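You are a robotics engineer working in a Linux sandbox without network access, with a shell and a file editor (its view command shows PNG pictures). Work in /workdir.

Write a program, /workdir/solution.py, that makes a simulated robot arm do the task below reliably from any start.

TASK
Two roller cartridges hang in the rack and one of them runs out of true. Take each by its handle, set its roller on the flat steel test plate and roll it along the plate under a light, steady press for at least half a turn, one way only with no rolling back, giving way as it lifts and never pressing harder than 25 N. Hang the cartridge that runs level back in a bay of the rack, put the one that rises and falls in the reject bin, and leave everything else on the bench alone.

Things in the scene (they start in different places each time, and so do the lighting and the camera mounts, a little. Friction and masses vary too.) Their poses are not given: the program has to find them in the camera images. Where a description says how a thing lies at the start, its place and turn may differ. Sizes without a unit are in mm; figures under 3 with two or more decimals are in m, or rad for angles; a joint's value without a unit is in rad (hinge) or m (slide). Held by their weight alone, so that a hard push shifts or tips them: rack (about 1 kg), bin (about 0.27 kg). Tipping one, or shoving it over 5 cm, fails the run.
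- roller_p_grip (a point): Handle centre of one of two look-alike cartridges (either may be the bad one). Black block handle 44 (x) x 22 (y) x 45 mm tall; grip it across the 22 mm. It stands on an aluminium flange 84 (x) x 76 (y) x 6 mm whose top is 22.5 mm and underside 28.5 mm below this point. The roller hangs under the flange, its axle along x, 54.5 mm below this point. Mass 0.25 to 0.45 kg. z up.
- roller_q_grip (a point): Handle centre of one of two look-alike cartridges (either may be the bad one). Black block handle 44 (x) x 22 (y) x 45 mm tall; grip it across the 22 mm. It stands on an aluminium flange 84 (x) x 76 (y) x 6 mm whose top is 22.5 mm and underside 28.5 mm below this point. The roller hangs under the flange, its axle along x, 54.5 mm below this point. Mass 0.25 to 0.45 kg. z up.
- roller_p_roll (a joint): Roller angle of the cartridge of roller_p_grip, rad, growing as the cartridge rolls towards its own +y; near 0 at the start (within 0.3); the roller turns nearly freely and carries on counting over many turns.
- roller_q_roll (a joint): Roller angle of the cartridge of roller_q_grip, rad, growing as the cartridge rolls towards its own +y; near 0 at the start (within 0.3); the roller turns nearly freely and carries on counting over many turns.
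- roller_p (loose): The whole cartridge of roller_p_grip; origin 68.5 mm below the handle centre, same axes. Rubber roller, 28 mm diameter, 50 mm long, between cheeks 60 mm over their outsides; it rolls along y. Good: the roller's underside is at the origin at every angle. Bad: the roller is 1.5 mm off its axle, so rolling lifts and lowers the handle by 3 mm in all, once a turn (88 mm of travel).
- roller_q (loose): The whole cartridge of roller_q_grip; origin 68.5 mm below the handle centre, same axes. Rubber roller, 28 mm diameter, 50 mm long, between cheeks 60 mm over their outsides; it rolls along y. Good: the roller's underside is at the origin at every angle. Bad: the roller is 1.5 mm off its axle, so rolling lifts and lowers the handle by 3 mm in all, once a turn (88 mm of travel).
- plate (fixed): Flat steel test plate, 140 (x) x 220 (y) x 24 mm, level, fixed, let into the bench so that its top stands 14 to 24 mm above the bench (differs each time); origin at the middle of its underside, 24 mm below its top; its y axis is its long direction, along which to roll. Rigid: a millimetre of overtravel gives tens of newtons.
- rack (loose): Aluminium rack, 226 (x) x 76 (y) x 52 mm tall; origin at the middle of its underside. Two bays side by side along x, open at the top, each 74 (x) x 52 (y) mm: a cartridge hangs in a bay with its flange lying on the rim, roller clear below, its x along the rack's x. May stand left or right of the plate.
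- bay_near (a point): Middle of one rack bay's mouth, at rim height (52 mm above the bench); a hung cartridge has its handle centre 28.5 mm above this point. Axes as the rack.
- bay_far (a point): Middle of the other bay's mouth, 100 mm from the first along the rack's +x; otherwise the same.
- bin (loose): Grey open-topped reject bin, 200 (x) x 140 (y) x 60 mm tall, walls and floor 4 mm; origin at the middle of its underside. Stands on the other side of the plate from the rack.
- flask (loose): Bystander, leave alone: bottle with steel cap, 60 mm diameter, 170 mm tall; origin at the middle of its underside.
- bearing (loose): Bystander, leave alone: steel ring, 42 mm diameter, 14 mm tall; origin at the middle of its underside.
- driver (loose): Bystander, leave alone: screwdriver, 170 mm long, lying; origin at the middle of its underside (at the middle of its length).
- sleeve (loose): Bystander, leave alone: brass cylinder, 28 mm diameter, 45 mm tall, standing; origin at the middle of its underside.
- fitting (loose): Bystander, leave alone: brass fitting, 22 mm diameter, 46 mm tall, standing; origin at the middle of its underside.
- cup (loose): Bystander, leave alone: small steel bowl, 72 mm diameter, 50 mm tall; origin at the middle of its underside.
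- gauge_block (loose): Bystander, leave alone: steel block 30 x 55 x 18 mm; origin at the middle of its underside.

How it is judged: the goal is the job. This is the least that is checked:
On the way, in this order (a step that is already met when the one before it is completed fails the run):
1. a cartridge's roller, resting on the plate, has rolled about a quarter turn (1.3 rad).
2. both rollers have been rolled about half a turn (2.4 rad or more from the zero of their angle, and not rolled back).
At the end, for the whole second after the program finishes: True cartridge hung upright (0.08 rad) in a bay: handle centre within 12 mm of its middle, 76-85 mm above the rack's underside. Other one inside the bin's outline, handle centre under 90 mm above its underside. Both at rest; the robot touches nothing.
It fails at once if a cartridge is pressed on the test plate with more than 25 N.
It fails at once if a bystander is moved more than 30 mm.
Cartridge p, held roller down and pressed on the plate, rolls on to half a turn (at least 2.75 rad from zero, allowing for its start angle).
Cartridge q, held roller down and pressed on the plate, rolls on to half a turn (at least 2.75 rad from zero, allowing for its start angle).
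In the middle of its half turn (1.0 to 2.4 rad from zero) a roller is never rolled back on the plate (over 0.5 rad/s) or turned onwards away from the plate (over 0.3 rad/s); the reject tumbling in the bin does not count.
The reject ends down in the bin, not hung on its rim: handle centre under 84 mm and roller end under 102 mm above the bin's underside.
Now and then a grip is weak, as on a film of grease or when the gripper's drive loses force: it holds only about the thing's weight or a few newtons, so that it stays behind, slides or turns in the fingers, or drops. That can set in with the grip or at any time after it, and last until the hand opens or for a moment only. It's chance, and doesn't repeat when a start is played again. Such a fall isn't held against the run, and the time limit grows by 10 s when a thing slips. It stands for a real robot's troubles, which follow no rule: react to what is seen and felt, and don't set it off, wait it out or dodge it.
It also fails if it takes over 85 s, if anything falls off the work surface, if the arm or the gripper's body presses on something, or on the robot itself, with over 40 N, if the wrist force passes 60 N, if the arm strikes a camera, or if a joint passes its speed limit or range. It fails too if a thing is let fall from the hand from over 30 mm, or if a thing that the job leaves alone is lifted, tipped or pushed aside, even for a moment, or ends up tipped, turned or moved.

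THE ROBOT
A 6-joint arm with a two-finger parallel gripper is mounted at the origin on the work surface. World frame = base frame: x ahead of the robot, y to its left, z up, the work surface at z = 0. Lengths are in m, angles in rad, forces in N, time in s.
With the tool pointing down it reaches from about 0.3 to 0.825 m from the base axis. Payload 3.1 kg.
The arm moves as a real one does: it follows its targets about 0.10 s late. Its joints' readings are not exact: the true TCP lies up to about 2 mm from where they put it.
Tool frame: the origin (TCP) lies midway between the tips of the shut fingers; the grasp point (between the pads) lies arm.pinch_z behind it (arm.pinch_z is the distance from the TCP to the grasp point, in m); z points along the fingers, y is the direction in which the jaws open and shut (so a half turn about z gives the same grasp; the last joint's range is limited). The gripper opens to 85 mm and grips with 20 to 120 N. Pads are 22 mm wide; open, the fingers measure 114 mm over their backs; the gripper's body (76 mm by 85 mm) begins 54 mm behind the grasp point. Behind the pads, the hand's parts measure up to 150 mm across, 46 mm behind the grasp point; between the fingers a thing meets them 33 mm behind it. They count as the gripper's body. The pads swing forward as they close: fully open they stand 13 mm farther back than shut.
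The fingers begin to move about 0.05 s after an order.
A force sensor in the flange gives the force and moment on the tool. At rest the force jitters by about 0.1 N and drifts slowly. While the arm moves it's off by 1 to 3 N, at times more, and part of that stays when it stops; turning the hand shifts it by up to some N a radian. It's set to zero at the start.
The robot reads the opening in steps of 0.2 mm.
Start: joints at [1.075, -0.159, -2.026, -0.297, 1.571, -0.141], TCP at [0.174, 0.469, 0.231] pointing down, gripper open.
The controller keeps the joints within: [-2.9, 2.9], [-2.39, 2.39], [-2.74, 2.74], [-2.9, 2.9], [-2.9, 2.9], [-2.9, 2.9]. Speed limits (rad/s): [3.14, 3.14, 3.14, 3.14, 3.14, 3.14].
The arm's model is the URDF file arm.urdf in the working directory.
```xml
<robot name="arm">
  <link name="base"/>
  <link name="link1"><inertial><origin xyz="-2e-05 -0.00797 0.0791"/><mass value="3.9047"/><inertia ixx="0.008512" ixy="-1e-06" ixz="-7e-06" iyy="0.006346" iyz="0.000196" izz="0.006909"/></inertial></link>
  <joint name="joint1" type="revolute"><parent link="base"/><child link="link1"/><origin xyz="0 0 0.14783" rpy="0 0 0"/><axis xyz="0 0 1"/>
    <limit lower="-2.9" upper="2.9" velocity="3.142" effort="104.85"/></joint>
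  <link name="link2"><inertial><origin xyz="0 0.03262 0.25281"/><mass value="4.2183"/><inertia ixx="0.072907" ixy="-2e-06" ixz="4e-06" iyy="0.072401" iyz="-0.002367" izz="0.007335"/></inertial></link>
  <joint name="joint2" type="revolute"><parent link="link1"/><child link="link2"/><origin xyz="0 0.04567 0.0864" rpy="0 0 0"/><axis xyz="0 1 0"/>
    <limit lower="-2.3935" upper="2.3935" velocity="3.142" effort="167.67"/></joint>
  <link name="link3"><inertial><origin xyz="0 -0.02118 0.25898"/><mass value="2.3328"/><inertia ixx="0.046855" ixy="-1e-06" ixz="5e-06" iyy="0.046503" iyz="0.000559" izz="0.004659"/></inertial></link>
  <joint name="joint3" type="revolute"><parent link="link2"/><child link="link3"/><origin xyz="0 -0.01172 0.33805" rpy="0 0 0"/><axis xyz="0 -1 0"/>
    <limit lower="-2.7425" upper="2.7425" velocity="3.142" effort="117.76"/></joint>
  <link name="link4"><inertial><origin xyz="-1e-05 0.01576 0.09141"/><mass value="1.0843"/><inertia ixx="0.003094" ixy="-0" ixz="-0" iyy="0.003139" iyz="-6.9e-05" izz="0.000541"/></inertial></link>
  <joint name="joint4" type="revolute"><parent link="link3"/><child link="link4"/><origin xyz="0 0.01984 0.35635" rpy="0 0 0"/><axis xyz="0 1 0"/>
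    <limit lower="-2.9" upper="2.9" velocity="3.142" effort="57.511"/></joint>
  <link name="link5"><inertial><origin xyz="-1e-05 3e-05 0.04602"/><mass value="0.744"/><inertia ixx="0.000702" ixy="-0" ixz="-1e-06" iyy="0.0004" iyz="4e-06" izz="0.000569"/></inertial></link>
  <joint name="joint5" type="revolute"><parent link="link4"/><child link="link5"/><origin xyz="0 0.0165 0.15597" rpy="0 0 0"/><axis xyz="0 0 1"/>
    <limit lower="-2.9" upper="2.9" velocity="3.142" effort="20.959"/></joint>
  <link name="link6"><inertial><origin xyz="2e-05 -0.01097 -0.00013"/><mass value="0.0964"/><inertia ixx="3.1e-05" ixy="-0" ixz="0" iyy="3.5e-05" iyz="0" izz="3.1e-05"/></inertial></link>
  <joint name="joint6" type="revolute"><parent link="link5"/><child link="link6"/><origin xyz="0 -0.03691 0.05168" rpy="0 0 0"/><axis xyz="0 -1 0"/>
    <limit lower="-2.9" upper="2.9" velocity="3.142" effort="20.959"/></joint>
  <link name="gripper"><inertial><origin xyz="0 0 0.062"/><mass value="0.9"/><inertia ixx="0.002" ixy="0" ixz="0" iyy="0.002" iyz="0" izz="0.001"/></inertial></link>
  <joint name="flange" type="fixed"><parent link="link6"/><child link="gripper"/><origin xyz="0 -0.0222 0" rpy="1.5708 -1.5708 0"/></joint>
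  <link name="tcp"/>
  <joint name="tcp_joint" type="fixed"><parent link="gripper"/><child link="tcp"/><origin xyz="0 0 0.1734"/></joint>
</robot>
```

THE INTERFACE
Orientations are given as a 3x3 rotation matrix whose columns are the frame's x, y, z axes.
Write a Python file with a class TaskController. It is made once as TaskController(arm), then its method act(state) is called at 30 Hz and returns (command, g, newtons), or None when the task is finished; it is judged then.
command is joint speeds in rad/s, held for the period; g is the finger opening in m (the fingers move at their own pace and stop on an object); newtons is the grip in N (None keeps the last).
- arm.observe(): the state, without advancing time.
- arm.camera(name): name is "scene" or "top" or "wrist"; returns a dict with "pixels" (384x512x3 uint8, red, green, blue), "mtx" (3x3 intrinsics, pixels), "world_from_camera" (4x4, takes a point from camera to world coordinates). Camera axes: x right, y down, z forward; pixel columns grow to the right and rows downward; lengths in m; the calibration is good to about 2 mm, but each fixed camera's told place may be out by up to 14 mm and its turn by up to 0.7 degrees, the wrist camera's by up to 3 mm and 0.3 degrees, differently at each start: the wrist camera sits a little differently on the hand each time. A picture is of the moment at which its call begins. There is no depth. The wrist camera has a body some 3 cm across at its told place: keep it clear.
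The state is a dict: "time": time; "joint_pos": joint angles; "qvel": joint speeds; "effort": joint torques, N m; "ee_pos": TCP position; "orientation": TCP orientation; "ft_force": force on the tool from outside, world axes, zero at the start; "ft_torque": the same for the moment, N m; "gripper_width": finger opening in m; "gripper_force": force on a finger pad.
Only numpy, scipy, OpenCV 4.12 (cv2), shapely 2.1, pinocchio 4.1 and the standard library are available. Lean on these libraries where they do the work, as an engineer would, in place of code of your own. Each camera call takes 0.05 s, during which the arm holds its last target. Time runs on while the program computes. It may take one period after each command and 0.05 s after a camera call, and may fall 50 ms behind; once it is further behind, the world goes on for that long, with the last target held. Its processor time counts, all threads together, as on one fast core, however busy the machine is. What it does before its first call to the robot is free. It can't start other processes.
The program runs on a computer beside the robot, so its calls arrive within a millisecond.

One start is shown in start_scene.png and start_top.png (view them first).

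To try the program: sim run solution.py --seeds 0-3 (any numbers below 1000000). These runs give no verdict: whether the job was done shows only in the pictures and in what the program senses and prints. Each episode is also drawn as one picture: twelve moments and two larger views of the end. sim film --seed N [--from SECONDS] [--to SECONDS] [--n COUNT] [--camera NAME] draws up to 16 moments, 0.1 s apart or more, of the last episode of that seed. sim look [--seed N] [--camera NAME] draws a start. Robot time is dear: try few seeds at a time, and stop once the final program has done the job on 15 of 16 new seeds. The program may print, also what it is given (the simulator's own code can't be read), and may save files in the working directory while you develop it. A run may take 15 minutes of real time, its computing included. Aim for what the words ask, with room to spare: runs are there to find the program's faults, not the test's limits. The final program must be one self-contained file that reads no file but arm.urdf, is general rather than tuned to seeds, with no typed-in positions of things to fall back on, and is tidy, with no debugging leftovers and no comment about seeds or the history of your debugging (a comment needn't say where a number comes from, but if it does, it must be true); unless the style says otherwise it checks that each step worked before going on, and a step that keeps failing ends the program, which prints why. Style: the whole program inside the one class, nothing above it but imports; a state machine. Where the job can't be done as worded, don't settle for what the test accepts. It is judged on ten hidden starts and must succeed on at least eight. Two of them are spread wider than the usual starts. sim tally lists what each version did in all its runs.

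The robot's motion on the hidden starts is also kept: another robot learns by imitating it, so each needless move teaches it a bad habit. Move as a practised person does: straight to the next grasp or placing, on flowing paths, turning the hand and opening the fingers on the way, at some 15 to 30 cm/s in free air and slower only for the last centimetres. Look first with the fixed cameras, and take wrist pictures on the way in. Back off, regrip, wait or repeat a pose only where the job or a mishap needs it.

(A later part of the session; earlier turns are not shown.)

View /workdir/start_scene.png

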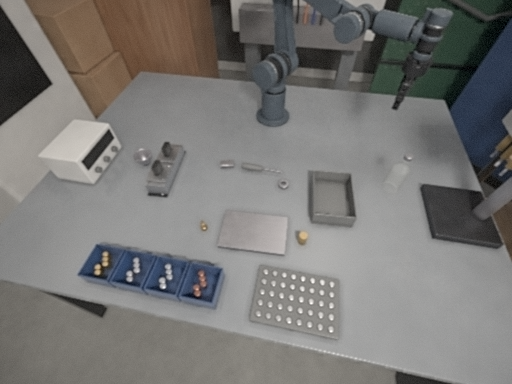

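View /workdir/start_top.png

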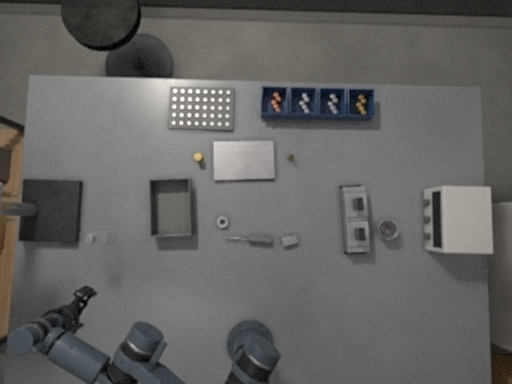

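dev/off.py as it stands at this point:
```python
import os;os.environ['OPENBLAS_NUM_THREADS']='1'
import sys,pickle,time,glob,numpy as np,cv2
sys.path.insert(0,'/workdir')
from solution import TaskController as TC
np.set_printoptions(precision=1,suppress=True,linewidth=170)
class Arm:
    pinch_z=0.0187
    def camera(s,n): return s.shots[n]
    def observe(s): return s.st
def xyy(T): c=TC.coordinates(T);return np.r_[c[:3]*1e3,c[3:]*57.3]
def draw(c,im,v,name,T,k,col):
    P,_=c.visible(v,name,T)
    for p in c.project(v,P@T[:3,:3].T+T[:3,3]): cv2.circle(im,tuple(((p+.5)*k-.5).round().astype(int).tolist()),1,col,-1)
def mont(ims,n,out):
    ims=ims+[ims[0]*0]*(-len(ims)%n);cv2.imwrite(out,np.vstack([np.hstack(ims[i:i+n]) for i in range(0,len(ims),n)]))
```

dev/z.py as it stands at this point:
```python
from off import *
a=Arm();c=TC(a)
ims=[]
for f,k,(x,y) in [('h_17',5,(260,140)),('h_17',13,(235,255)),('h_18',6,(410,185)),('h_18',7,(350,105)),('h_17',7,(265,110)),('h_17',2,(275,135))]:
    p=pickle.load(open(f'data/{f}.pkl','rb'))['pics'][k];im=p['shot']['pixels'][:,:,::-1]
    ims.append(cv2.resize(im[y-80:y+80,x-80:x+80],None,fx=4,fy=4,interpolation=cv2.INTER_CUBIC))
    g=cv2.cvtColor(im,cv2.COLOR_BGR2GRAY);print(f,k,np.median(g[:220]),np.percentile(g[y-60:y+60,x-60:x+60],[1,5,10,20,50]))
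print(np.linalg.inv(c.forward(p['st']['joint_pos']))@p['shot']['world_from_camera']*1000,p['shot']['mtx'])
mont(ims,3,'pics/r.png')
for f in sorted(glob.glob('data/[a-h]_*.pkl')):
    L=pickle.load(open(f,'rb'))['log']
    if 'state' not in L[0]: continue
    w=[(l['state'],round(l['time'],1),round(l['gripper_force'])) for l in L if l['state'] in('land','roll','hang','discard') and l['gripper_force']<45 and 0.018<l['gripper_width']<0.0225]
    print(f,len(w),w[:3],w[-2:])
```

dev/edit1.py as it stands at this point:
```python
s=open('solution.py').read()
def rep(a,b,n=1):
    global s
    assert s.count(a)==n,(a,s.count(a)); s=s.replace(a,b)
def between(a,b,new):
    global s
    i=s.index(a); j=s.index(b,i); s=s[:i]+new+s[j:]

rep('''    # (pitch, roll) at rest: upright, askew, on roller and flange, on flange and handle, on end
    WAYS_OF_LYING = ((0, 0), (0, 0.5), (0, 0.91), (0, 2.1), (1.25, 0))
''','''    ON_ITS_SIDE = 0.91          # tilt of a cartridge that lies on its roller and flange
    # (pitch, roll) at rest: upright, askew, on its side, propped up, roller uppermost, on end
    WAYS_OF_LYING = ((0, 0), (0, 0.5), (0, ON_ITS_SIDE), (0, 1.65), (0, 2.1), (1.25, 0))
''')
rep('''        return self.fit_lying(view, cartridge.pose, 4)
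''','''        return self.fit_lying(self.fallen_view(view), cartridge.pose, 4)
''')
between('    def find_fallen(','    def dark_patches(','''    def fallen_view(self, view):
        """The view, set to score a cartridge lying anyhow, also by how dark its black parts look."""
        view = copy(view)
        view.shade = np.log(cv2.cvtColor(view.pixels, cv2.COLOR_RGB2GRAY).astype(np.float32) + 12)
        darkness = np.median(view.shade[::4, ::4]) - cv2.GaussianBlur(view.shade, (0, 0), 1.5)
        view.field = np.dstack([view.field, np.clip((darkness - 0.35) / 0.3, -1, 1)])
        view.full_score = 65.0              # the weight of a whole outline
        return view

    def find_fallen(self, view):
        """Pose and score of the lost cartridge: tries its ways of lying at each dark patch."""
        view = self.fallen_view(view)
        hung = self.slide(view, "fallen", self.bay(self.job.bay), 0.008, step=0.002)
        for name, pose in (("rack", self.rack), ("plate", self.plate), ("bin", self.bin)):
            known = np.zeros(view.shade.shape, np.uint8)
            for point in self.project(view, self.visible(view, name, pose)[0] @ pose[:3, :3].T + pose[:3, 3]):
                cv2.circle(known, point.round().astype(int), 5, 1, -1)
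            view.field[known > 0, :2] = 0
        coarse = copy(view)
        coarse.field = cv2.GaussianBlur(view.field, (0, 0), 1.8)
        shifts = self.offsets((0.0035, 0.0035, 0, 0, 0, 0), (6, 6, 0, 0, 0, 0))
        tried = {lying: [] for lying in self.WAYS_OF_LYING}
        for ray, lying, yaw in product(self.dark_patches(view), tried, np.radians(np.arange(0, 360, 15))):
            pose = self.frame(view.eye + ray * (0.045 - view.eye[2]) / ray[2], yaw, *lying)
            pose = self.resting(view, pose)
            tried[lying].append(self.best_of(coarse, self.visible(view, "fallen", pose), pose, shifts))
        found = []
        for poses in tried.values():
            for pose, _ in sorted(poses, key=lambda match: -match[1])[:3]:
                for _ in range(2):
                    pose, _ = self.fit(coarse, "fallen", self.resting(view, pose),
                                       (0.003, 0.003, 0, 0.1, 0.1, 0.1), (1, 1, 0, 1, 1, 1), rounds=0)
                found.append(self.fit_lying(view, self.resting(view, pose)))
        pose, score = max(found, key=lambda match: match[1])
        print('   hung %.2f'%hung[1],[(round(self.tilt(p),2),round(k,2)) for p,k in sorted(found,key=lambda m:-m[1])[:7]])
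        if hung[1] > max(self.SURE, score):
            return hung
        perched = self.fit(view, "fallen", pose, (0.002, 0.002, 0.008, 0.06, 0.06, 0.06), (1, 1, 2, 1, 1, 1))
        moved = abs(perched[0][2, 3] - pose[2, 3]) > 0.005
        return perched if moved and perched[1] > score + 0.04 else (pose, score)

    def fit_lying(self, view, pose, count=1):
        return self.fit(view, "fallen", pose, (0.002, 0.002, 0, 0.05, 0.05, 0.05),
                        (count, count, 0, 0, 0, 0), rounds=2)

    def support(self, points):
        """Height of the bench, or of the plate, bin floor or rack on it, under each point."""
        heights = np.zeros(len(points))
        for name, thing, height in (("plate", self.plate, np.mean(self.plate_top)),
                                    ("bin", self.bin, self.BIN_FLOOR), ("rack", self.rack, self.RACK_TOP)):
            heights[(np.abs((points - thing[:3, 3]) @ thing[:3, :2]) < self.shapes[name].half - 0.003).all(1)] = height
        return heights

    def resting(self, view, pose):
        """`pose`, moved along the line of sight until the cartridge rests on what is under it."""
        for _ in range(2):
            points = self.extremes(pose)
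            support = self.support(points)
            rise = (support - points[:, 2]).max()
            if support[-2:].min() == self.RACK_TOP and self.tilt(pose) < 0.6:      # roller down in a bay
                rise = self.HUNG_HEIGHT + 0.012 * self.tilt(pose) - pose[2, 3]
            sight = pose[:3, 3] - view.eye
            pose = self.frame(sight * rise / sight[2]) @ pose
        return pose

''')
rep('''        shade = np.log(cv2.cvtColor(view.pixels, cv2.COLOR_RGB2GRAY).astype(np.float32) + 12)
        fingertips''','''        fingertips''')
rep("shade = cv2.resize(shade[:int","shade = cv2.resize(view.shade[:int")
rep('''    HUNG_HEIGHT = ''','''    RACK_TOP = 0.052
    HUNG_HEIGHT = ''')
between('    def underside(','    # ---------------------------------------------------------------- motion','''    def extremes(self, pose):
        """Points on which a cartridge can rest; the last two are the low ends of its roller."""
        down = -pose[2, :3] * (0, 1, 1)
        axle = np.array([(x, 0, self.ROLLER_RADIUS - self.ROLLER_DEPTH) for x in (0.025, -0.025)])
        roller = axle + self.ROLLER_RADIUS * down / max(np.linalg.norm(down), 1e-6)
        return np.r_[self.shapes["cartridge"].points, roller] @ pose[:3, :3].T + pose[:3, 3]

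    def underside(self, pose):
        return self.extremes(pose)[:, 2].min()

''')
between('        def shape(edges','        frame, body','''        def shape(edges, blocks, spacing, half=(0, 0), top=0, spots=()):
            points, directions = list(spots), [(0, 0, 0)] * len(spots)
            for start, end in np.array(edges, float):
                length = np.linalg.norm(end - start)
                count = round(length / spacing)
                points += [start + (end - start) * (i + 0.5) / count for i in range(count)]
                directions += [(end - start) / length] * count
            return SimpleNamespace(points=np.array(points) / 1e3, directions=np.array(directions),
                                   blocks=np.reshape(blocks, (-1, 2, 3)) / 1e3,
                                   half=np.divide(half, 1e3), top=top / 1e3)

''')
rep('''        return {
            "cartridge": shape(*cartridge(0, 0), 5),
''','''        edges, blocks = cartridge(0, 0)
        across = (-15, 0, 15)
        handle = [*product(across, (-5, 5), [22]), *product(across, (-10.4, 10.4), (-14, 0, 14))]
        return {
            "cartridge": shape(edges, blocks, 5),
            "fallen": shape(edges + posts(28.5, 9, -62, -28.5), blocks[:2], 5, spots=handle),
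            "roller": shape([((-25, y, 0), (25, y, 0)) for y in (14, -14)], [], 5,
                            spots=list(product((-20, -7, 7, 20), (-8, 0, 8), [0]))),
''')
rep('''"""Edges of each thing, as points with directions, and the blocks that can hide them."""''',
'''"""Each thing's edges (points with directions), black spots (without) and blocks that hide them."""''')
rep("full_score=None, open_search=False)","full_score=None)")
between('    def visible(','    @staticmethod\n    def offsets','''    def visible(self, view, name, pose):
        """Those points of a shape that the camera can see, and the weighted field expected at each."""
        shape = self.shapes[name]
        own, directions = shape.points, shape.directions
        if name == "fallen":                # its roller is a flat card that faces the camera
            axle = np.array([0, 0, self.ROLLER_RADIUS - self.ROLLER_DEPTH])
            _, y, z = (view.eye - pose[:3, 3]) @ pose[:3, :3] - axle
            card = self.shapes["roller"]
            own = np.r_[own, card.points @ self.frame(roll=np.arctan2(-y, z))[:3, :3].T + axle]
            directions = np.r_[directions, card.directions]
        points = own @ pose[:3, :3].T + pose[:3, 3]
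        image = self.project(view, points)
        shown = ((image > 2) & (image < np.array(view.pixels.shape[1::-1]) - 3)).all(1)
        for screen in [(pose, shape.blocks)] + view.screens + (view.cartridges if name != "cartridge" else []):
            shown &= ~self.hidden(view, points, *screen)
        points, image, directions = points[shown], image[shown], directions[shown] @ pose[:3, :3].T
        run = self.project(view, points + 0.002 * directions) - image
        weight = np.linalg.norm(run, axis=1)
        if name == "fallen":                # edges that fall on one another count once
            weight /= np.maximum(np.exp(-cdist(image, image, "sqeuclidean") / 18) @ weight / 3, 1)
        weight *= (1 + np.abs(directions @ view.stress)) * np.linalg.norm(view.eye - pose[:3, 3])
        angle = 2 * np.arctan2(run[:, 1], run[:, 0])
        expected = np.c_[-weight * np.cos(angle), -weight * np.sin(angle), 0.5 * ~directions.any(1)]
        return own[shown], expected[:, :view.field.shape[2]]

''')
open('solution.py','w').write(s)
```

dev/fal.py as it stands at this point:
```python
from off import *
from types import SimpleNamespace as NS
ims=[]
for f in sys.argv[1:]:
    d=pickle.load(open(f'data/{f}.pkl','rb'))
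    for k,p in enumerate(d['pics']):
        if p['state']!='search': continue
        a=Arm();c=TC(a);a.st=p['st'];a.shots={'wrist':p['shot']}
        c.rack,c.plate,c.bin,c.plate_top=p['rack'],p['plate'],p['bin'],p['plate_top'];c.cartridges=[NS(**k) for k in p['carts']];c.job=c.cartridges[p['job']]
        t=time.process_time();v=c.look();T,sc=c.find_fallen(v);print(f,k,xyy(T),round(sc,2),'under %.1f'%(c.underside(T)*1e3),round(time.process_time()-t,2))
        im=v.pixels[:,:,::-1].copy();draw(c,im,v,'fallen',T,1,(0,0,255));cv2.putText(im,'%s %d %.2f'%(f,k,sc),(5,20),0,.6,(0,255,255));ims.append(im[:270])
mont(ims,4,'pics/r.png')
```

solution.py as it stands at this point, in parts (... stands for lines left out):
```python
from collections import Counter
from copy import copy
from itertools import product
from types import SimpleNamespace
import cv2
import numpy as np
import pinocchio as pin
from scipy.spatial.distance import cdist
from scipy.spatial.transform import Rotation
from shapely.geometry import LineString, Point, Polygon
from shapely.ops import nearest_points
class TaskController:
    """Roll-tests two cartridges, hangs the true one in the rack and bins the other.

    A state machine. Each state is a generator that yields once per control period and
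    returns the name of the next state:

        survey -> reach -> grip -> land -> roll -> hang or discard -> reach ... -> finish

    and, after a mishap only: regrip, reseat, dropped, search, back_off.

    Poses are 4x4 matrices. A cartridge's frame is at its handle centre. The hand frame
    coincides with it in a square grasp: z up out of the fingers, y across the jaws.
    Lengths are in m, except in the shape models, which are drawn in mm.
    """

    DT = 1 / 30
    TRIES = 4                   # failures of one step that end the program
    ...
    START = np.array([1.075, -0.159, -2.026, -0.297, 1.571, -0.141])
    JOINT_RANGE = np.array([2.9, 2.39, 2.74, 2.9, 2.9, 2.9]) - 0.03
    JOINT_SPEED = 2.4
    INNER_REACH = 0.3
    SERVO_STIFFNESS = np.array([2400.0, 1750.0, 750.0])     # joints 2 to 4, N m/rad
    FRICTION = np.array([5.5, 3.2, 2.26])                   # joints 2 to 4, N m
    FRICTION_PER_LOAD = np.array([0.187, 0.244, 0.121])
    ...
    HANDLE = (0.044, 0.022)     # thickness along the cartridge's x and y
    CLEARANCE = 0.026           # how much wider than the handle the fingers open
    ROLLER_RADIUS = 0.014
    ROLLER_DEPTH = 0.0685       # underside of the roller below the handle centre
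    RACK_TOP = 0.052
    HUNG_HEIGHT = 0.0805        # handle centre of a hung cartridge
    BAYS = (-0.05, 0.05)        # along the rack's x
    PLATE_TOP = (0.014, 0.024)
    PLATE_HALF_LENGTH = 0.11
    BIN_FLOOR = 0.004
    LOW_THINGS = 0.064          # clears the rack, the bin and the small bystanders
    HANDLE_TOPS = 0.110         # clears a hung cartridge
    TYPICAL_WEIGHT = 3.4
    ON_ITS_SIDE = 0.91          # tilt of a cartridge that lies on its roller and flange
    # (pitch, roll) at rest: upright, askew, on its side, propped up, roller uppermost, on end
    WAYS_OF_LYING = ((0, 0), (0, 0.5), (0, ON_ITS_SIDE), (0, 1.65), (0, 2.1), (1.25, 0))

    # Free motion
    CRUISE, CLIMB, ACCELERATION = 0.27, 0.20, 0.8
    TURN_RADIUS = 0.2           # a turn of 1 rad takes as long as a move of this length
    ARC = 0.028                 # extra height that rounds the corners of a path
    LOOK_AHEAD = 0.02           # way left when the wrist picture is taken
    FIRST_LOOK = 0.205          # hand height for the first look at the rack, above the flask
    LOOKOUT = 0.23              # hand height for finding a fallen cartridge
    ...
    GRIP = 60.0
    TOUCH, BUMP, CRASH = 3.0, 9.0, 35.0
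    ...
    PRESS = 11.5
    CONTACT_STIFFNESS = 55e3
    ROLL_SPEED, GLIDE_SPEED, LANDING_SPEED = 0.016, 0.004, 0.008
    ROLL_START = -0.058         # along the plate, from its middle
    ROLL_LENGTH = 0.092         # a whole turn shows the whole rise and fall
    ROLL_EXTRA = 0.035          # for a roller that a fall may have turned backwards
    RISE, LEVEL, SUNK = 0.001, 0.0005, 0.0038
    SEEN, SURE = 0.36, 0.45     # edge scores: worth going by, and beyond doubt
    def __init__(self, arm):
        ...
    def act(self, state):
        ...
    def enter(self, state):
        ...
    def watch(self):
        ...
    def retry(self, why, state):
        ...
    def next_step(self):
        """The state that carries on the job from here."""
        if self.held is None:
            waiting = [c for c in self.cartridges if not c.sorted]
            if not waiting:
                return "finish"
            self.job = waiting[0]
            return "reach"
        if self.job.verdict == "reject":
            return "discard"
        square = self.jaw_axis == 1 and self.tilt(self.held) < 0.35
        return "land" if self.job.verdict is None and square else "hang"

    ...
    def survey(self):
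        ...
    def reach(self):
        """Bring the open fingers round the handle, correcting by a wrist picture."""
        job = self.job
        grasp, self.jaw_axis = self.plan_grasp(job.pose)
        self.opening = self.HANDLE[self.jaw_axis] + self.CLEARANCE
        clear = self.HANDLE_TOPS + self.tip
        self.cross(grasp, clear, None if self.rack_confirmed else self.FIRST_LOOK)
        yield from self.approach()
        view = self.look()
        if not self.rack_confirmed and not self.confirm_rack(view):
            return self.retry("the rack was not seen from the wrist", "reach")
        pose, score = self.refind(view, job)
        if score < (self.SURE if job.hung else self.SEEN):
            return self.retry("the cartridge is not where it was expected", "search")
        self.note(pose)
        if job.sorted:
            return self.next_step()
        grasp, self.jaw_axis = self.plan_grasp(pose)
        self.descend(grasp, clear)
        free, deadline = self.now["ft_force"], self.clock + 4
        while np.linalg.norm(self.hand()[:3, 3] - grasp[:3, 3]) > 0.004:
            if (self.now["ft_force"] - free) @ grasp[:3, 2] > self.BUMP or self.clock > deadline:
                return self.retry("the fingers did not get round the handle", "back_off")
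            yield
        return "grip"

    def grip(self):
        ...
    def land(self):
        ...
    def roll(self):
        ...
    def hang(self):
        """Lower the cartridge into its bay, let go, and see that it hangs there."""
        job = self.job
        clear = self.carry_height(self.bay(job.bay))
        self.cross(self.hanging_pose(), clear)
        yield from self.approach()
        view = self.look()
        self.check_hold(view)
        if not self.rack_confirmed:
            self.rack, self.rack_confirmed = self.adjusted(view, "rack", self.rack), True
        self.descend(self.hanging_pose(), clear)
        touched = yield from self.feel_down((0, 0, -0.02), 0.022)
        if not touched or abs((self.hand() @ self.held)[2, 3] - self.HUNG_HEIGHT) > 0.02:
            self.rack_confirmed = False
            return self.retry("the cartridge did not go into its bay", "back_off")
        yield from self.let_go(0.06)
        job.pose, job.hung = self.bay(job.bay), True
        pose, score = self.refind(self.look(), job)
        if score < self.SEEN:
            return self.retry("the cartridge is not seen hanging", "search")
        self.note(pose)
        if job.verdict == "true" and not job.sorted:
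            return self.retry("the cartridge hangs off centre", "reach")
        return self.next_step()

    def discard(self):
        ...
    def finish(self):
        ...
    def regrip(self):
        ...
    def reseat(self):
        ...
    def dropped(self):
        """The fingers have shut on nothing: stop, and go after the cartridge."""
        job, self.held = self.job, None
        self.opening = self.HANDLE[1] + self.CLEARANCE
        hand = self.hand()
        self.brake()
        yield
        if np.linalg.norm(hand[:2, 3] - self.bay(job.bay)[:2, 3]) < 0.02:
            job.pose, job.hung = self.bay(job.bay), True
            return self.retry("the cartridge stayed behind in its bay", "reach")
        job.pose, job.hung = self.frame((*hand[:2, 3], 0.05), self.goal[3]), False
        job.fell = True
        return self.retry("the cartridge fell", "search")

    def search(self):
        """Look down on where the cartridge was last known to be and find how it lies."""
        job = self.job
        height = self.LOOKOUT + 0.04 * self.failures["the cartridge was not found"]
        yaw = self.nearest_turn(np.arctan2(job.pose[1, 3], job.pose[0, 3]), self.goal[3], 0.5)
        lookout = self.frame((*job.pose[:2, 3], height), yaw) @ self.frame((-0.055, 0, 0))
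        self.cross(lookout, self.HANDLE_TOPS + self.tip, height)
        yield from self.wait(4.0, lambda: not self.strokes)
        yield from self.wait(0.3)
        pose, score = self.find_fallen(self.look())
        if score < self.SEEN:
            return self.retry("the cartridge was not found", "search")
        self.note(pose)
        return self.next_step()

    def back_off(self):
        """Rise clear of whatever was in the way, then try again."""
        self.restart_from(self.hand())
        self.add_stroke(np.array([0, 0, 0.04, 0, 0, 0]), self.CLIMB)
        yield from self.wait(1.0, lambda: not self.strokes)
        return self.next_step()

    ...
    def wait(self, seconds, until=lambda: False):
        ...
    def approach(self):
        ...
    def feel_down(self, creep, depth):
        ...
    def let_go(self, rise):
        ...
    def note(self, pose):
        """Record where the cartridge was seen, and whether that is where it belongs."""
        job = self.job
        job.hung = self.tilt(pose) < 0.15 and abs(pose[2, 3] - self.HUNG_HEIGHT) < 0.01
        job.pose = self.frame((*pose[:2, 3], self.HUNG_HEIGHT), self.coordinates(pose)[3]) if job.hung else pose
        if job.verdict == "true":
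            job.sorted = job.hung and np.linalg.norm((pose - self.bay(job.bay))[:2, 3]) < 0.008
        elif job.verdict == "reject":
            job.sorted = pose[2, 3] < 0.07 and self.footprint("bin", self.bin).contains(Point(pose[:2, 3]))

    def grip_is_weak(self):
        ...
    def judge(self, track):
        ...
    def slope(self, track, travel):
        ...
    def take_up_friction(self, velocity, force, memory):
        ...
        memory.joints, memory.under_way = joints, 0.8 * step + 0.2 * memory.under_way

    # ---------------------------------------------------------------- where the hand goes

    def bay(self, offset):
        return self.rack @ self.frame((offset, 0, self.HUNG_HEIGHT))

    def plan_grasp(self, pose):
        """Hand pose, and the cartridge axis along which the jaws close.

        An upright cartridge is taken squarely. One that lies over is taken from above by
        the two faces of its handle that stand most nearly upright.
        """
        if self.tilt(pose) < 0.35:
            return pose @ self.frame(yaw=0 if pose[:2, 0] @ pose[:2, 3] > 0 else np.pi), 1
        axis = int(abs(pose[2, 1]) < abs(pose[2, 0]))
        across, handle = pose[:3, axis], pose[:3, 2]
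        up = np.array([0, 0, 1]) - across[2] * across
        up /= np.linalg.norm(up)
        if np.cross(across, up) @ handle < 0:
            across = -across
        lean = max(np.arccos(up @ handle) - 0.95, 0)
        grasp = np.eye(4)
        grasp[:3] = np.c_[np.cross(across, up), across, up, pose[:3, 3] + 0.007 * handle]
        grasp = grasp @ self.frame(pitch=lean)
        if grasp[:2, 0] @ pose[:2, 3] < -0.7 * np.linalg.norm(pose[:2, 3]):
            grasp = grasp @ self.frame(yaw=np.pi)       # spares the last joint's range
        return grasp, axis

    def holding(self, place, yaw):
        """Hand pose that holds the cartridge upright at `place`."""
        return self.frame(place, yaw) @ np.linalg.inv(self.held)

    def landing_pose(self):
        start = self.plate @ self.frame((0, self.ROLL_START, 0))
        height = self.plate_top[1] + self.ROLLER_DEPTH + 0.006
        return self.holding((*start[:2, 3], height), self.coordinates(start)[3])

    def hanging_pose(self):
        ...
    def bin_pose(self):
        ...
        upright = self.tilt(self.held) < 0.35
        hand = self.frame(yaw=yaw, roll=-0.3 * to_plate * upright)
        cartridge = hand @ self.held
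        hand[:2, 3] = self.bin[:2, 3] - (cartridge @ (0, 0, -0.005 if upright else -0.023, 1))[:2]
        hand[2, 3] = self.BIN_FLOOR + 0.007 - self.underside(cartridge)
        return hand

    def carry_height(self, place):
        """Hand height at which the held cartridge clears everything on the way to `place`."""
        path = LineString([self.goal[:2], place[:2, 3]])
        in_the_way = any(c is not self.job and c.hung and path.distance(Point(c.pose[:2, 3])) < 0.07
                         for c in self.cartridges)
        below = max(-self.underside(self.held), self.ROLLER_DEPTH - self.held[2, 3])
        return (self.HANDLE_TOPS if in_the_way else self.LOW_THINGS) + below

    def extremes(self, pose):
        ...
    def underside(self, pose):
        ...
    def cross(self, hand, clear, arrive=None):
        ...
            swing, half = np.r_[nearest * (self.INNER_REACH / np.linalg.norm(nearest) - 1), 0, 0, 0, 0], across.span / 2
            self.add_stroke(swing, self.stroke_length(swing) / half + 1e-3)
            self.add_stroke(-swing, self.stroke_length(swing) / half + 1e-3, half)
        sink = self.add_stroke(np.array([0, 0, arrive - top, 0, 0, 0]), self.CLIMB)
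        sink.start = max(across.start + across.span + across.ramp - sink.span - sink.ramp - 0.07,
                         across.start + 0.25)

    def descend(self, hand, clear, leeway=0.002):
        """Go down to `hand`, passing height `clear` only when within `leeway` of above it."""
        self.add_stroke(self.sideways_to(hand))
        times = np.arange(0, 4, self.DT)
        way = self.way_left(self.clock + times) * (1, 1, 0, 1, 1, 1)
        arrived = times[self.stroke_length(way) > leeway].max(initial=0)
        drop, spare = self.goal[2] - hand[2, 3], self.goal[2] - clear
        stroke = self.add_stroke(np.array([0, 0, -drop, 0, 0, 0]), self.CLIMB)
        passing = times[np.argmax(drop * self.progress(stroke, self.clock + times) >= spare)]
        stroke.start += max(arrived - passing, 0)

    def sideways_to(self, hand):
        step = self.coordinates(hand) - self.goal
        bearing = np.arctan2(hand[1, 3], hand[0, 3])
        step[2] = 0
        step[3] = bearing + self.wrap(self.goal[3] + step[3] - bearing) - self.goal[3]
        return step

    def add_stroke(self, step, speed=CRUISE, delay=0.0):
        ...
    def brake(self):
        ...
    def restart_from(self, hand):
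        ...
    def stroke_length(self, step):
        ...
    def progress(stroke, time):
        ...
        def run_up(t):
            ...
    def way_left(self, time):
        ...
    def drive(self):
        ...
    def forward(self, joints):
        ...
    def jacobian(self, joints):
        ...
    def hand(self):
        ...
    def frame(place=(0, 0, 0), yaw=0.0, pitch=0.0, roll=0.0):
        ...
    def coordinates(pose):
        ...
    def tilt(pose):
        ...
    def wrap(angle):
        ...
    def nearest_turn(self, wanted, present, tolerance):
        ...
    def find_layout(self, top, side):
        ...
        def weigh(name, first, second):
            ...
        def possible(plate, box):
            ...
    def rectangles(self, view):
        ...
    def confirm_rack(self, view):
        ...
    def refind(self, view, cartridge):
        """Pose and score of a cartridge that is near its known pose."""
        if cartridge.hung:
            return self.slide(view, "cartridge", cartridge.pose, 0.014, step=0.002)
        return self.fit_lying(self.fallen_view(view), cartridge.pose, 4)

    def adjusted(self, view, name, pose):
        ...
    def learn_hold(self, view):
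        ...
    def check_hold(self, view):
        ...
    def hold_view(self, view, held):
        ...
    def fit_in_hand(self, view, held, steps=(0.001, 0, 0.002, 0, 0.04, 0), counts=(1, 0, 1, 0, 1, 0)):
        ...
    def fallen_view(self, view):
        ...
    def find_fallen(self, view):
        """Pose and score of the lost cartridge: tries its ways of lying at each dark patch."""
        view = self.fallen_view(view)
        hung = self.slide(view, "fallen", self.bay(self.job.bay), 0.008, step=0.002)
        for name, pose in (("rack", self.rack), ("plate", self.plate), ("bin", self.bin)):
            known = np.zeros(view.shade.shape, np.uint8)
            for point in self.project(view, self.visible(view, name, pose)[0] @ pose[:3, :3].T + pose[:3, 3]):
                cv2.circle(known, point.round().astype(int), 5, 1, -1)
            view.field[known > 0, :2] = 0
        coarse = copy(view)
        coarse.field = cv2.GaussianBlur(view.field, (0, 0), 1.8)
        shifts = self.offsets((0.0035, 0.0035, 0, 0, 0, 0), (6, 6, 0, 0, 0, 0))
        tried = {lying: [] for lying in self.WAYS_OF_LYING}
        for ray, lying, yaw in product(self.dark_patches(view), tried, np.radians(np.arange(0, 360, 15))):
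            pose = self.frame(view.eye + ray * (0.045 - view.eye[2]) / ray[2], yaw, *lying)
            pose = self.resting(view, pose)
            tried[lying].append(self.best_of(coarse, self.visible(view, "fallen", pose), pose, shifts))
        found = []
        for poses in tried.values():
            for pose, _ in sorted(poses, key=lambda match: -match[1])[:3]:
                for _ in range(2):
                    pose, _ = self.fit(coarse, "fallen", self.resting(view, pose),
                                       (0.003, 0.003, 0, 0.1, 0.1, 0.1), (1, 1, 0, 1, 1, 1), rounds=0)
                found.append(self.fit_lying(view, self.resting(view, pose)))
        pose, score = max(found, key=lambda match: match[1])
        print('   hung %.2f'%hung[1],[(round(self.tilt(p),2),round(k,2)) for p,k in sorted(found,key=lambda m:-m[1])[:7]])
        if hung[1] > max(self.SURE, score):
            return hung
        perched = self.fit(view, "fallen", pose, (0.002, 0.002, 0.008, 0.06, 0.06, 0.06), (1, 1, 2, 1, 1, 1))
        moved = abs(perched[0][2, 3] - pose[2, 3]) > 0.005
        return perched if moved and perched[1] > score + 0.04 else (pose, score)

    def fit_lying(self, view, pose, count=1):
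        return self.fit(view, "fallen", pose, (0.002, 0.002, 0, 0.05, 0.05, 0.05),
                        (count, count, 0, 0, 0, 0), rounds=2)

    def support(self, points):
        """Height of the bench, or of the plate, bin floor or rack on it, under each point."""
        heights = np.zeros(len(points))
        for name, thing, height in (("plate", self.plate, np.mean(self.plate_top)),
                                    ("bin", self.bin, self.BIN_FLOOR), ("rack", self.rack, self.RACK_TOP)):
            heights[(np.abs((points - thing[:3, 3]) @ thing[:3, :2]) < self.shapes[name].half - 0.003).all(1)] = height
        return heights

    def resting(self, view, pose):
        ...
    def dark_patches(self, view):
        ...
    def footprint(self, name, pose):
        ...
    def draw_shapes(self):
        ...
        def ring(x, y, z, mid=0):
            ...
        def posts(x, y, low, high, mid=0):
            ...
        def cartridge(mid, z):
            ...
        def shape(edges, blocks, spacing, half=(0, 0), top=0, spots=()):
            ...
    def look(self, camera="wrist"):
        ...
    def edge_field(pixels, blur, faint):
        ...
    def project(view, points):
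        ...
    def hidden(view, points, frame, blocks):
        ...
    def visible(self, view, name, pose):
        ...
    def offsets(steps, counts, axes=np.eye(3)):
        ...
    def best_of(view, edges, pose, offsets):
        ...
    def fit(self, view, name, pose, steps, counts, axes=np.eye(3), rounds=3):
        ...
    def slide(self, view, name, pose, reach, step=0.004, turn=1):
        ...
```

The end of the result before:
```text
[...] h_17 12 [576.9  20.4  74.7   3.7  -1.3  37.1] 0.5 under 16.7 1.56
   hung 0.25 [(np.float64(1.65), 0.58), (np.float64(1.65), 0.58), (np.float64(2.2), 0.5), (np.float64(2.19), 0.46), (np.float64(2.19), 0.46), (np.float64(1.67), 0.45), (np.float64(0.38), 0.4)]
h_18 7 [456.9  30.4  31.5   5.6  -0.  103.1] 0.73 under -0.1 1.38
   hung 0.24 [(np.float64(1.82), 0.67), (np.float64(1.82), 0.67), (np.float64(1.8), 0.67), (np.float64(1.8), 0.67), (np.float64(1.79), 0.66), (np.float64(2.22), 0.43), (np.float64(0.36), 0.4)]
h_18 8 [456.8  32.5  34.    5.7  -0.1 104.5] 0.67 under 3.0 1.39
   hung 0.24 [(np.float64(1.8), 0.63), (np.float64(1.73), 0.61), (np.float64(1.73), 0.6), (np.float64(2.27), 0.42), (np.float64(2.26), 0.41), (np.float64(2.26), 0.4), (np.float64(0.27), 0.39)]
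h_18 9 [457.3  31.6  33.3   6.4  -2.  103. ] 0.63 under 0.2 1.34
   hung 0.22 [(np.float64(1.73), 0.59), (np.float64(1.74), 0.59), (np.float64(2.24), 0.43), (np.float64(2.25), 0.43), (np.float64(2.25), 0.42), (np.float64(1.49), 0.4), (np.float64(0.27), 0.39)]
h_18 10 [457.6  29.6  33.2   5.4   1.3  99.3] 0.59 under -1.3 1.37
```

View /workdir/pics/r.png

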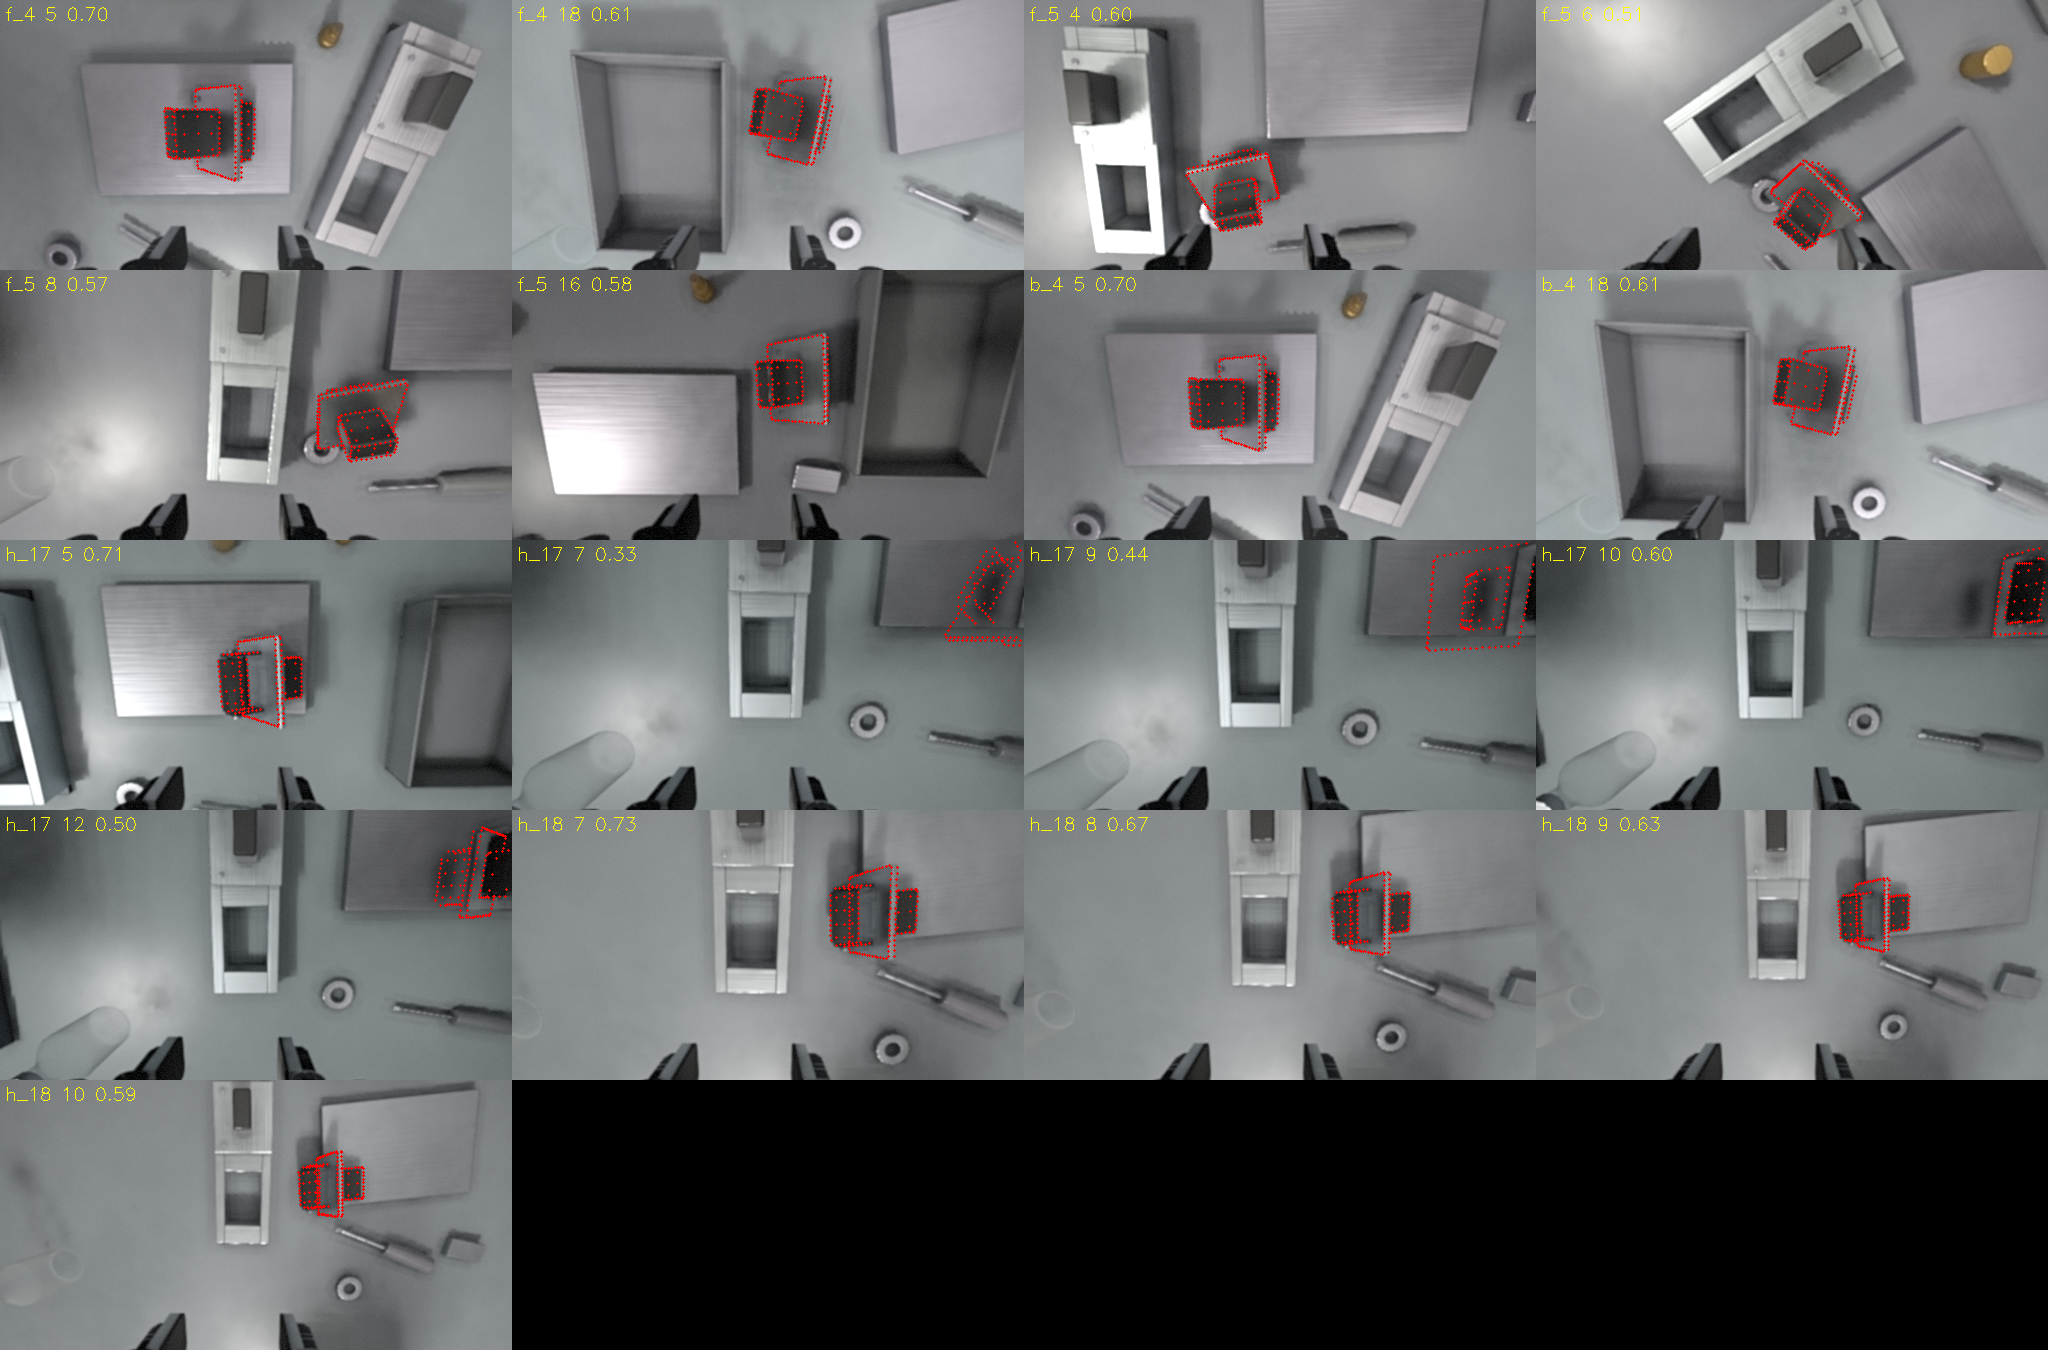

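```bash
cd /workdir && cat > dev/edit2.py <<'E'
exec(open('dev/edit1.py').read().split("rep('''    # (pitch")[0])
between('''        pose, score = max(found, key=lambda match: match[1])
''','    def fit_lying(','''        pose, score = max(found, key=lambda match: match[1])
        if hung[1] > max(self.SURE, score):
            return hung
        for _ in range(2):
            pose, score = self.fit(view, "fallen", self.resting(view, pose),
                                   (0.002, 0.002, 0, 0.06, 0.06, 0.06), (1, 1, 0, 1, 1, 1))
        perched = self.fit(view, "fallen", pose, (0.002, 0.002, 0.008, 0.06, 0.06, 0.06), (1, 1, 2, 1, 1, 1))
        higher = perched[0][2, 3] > pose[2, 3] + 0.005
        return perched if higher and perched[1] > score + 0.04 else (pose, score)

''')
rep('''        if score < self.SEEN:
            return self.retry("the cartridge was not found", "search")''','''        if score < self.SURE:
            return self.retry("the cartridge was not found", "search")''')
between('    def plan_grasp(','    def holding(','''    def plan_grasp(self, pose):
        """Hand pose, and the cartridge axis along which the jaws close.

        An upright cartridge is taken squarely. One that lies over is taken by the two faces
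        of its handle that stand most nearly upright, from above or from under its flange.
        """
        if self.tilt(pose) < self.UPRIGHT:
            return pose @ self.frame(yaw=0 if pose[:2, 0] @ pose[:2, 3] > 0 else np.pi), 1
        axis = int(abs(pose[2, 1]) < abs(pose[2, 0]))
        across, handle = pose[:3, axis], pose[:3, 2]
        up = np.array([0, 0, 1]) - across[2] * across
        up /= np.linalg.norm(up)
        if np.cross(across, up) @ handle < 0:
            across = -across
        slant = np.arccos(up @ handle)
        grasp = np.eye(4)
        grasp[:3] = np.c_[np.cross(across, up), across, up, pose[:3, 3] + 0.007 * handle]
        grasp = grasp @ self.frame(pitch=max(slant - (0.95 if slant < 1.45 else 1.4), 0))
        tips = np.array(list(product((0.011, -0.011), (0.04, 0.02, -0.02, -0.04), [-self.tip])))
        tips = tips @ grasp[:3, :3].T + grasp[:3, 3]
        too_low = (self.support(tips) + 0.004 - tips[:, 2]).max()
        grasp = grasp @ self.frame((0, 0, np.clip(too_low / grasp[2, 2], 0, 0.016)))
        if grasp[:2, 0] @ pose[:2, 3] < -0.7 * np.linalg.norm(pose[:2, 3]):
            grasp = grasp @ self.frame(yaw=np.pi)       # spares the last joint's range
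        return grasp, axis

''')
rep("< 0.35","< self.UPRIGHT",3)
rep('''    ON_ITS_SIDE = ''','''    UPRIGHT = 0.35              # tilt up to which a cartridge counts as upright
    ON_ITS_SIDE = ''')
rep('''        square = self.jaw_axis == 1''','''        if self.tilt(self.held) > 1.2:
            return "turn_over"
        square = self.jaw_axis == 1''')
rep("regrip, reseat, dropped, search, back_off.","regrip, reseat, dropped, search, turn_over, back_off.")
rep('''        self.cross(grasp, clear, None if self.rack_confirmed else self.FIRST_LOOK)
''','''        self.cross(self.drawn_back(grasp, clear, grasp[:3, 2]), clear,
                   None if self.rack_confirmed else self.FIRST_LOOK)
''')
rep('''        self.descend(grasp, clear)
''','''        self.descend(grasp, clear, line=grasp[:3, 2])
''')
between('    def descend(','    def sideways_to(','''    def descend(self, hand, clear, leeway=0.002, line=(0, 0, 1)):
        """Go down along `line` to `hand`, passing height `clear` only when within `leeway` of that line."""
        self.add_stroke(self.sideways_to(self.drawn_back(hand, self.goal[2], line)))
        times = np.arange(0, 4, self.DT)
        way = self.way_left(self.clock + times) * (1, 1, 0, 1, 1, 1)
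        arrived = times[self.stroke_length(way) > leeway].max(initial=0)
        drop, spare = self.goal[2] - hand[2, 3], self.goal[2] - clear
        stroke = self.add_stroke(np.r_[hand[:3, 3] - self.goal[:3], 0, 0, 0], self.CLIMB)
        passing = times[np.argmax(drop * self.progress(stroke, self.clock + times) >= spare)]
        stroke.start += max(arrived - passing, 0)

    def drawn_back(self, hand, height, line):
        return self.frame(np.multiply(line, (height - hand[2, 3]) / line[2])) @ hand

''')
rep('''    def back_off(self):''','''    def turn_over(self):
        """Lay a cartridge that fell roller uppermost on its side on the plate, for a better grasp."""
        clear = self.carry_height(self.plate)
        self.cross(self.turned_over_pose(), clear)
        yield from self.approach()
        self.descend(self.turned_over_pose(), clear, leeway=0.008)
        if not (yield from self.feel_down((0, 0, -self.LANDING_SPEED), 0.035)):
            return self.retry("the cartridge did not meet the plate", "back_off")
        self.job.pose, self.job.hung = self.hand() @ self.held, False
        yield from self.let_go(0.07)
        return "search"

    def back_off(self):''')
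rep('''    def carry_height(''','''    def turned_over_pose(self):
        """Just above the middle of the plate, with the cartridge tilted as it lies on its side."""
        hand = self.frame((*self.plate[:2, 3], 0), self.goal[3],
                          np.sign(self.held[0, 2]) * (self.ON_ITS_SIDE - self.tilt(self.held)))
        hand[2, 3] = self.plate_top[1] + 0.012 - self.underside(hand @ self.held)
        return hand

    def carry_height(''')
rep('''        job.fell = True
''','')
rep('''        if job.verdict == "true":
            job.sorted''','''        job.fell |= not job.hung
        if job.verdict == "true":
            job.sorted''')
open('solution.py','w').write(s)
E
python3 dev/edit2.py && python3 dev/fal.py f_4 f_5 h_17 h_18; cat > dev/z.py <<'E'
from off import *
from types import SimpleNamespace as NS
for f,k in [('h_17',5),('h_18',7),('f_4',5)]:
    p=pickle.load(open(f'data/{f}.pkl','rb'))['pics'][k]
    a=Arm();c=TC(a);a.st=p['st'];a.shots={'wrist':p['shot']}
    c.rack,c.plate,c.bin,c.plate_top=p['rack'],p['plate'],p['bin'],p['plate_top'];c.cartridges=[NS(**k) for k in p['carts']];c.job=c.cartridges[p['job']]
    T,sc=c.find_fallen(c.look());g,ax=c.plan_grasp(T);c.held=np.linalg.inv(g)@T;c.goal=c.coordinates(g)
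    h=c.turned_over_pose()
    print(f,xyy(T),'grasp',xyy(g),ax,'held',xyy(c.held),'over',xyy(h),'tilt',c.tilt(h@c.held),c.next_step(), c.carry_height(c.plate))
E
python3 dev/z.py
```

```text
f_4 5 [ 569.7   -9.6   68.5 -167.1   -1.1   49.7] 0.69 under 18.8 1.44
f_4 18 [508.2 231.8  50.8 171.8  -5.5  53.1] 0.53 under -0.0 1.27
f_5 4 [442.4 103.4  56.9 -84.5   1.6  38.8] 0.59 under -0.3 1.42
f_5 6 [443.1 104.2  55.7 -82.2  -3.1  42.1] 0.51 under 0.0 1.43
f_5 8 [443.3 106.1  61.1 -87.    0.6  30. ] 0.55 under -0.3 1.47
f_5 16 [ 616.  -207.7   55.1 -179.3   -1.6   41.8] 0.53 under -0.2 1.6
h_17 5 [588.3 -18.4  43.3   4.7   0.4 116.1] 0.65 under 19.0 1.73
h_17 7 [553.6  47.5  55.2 -25.3   5.4 101.1] 0.32 under 18.9 1.51
h_17 9 [ 566.1   95.7   85.2 -172.6    3.6   21.4] 0.45 under 19.0 2.04
h_17 10 [591.8 -15.5  43.    7.1  -4.  120.1] 0.6 under 19.0 1.98
h_17 12 [576.8  21.9  76.8   3.7  -0.9  37.1] 0.5 under 19.0 2.05
h_18 7 [455.6  31.9  53.2   5.   -1.4  94.4] 0.58 under 16.4 1.58
h_18 8 [456.9  30.8  32.1   5.7   0.1 102.8] 0.67 under 0.2 1.42
h_18 9 [457.5  31.8  33.2   6.   -2.1 103.4] 0.64 under 0.3 1.43
h_18 10 [457.6  29.7  34.5   5.8   1.3  99.3] 0.59 under 0.0 1.38
h_17 [588.3 -18.4  43.3   4.7   0.4 116.1] grasp [589.  -26.9  43.3 -85.6  35.9  -0.5] 0 held [-6.9  0.  -5.  90.  -0.  80.2] over [610.6  62.8  91.1 -85.6 -28.1   0. ] tilt 0.9100000000000001 turn_over 0.1374911912494884
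h_18 [455.6  31.9  53.2   5.   -1.4  94.4] grasp [456.2  24.9  52.7 -84.6  14.2   1.5] 0 held [-6.9  0.  -1.2 90.  -0.  80.2] over [506.6 -50.8  80.5 -84.6 -28.1   0. ] tilt 0.9099999999999999 turn_over 0.1336897700003017
f_4 [ 569.7   -9.6   68.5 -167.1   -1.1   49.7] grasp [568.6  -4.4  73.  102.9  -0.    1.1] 0 held [-5.3  0.  -4.5 90.   0.  49.7] over [563.    2.1  87.7 102.9   2.5   0. ] tilt 0.9100000000000001 hang 0.13702852936855212
```

```bash
cd /workdir && cat > dev/edit3.py <<'E'
exec(open('dev/edit1.py').read().split("rep('''    # (pitch")[0])
between('''        for _ in range(2):
            pose, score = self.fit(view, "fallen", self.resting(view, pose),
''','    def support(','''        pose, score = self.fit_lying(view, self.resting(view, pose))
        perched, better = self.fit(view, "fallen", pose, (0.002, 0.002, 0.008, 0.06, 0.06, 0.06), (1, 1, 2, 1, 1, 1))
        points = self.extremes(perched)
        if better > score + 0.04 and (self.support(points) - points[:, 2]).max() < 0.004:
            return perched, better
        return pose, score

    def fit_lying(self, view, pose):
        return self.fit(view, "fallen", pose, (0.002, 0.002, 0, 0.06, 0.06, 0.06), (1, 1, 0, 1, 1, 1), rounds=2)

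''')
rep('''        return self.fit_lying(self.fallen_view(view), cartridge.pose, 4)
''','''        view = self.fallen_view(view)
        return self.fit_lying(view, self.slide(view, "fallen", cartridge.pose, 0.01, step=0.002)[0])
''')
open('solution.py','w').write(s)
E
python3 dev/edit3.py; cat > dev/fal.py <<'E'
from off import *
from types import SimpleNamespace as NS
ims=[]
for f in sys.argv[1:]:
    d=pickle.load(open(f'data/{f}.pkl','rb'));T=None
    for k,p in enumerate(d['pics']):
        if p['state']!='search' and not (p['state']=='reach' and T is not None): T=None; continue
        a=Arm();c=TC(a);a.st=p['st'];a.shots={'wrist':p['shot']}
        c.rack,c.plate,c.bin,c.plate_top=p['rack'],p['plate'],p['bin'],p['plate_top'];c.cartridges=[NS(**k) for k in p['carts']];c.job=c.cartridges[p['job']]
        t=time.process_time();v=c.look()
        if p['state']=='search': T,sc=c.find_fallen(v)
        else: c.job.pose,c.job.hung=T,False;T,sc=c.refind(v,c.job)
        print(f,k,p['state'],xyy(T),round(sc,2),'under %.1f'%(c.underside(T)*1e3),round(time.process_time()-t,2))
        im=v.pixels[:,:,::-1].copy();draw(c,im,v,'fallen',T,1,(0,0,255));cv2.putText(im,'%s %d %.2f'%(f,k,sc),(5,20),0,.6,(0,255,255));ims.append(im[:320])
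mont(ims,4,'pics/r.png')
E
python3 dev/fal.py f_4 f_5 h_17 h_18
```

```text
f_4 5 search [ 569.7   -9.8   66.5 -166.7   -0.1   52.1] 0.7 under 19.0 2.32
f_4 6 reach [ 570.7  -10.8   66.5 -167.9   -0.1   52.1] 0.49 under 19.0 0.03
f_4 18 search [509.9 231.5  49.6 171.6   3.5  52.4] 0.54 under 0.0 2.26
f_4 19 reach [509.9 231.5  49.6 171.9   0.9  51.9] 0.51 under 1.6 0.03
f_5 4 search [442.3 103.5  56.6 -84.7   1.1  39.3] 0.6 under 0.0 2.26
f_5 5 reach [442.3 105.   56.6 -82.1  -2.2  38. ] 0.61 under -1.2 0.03
f_5 6 search [443.1 104.1  55.9 -82.   -3.6  42.1] 0.51 under 0.0 2.36
f_5 7 reach [441.1 104.1  55.9 -83.7  -1.   36.4] 0.49 under -2.4 0.03
f_5 8 search [443.4 105.8  60.5 -86.4   0.4  30.3] 0.55 under -0.8 2.39
f_5 9 reach [441.9 104.8  60.5 -85.3   0.   25.1] 0.52 under -2.9 0.03
f_5 16 search [ 616.2 -208.    55.  -179.2   -1.7   42.4] 0.53 under 0.0 1.35
f_5 17 reach [ 616.7 -205.5   55.  -179.8    1.7   45.9] 0.52 under 2.3 0.02
h_17 5 search [587.5 -17.9  43.4   4.    1.  116.4] 0.65 under 19.0 1.46
h_17 6 reach [587.5 -17.9  43.4   4.    1.  116.4] 0.0 under 19.0 0.01
h_17 7 search [ 564.8  102.2   82.2 -173.8    7.9   33.6] 0.33 under 19.9 1.95
h_17 8 reach [578.8  88.2  82.2 176.4  12.4  42.3] 0.05 under 23.8 0.02
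h_17 9 search [ 565.9   95.7   85.2 -172.1    4.5   21.3] 0.43 under 18.7 2.08
h_17 10 search [591.7 -15.7  43.4   6.7  -4.  119.7] 0.6 under 19.1 2.02
h_17 11 reach [591.7 -15.7  43.4   6.7  -4.  119.7] 0.0 under 19.1 0.02
h_17 12 search [577.1  21.8  77.1   3.7  -0.7  36.6] 0.5 under 19.0 2.11
h_17 13 reach [591.1  20.3  77.1   2.7  -2.8  39.8] 0.07 under 20.1 0.03
h_18 7 search [456.9  29.7  29.3   5.    0.6 103.2] 0.73 under -2.6 2.17
h_18 8 search [456.9  30.8  32.    5.6  -0.3 102.8] 0.67 under 0.0 1.44
h_18 9 search [457.3  31.4  32.8   5.6  -1.4 102.7] 0.63 under 0.0 1.34
h_18 10 search [457.6  29.9  34.3   5.4   1.5  99.8] 0.6 under 0.0 1.38
```

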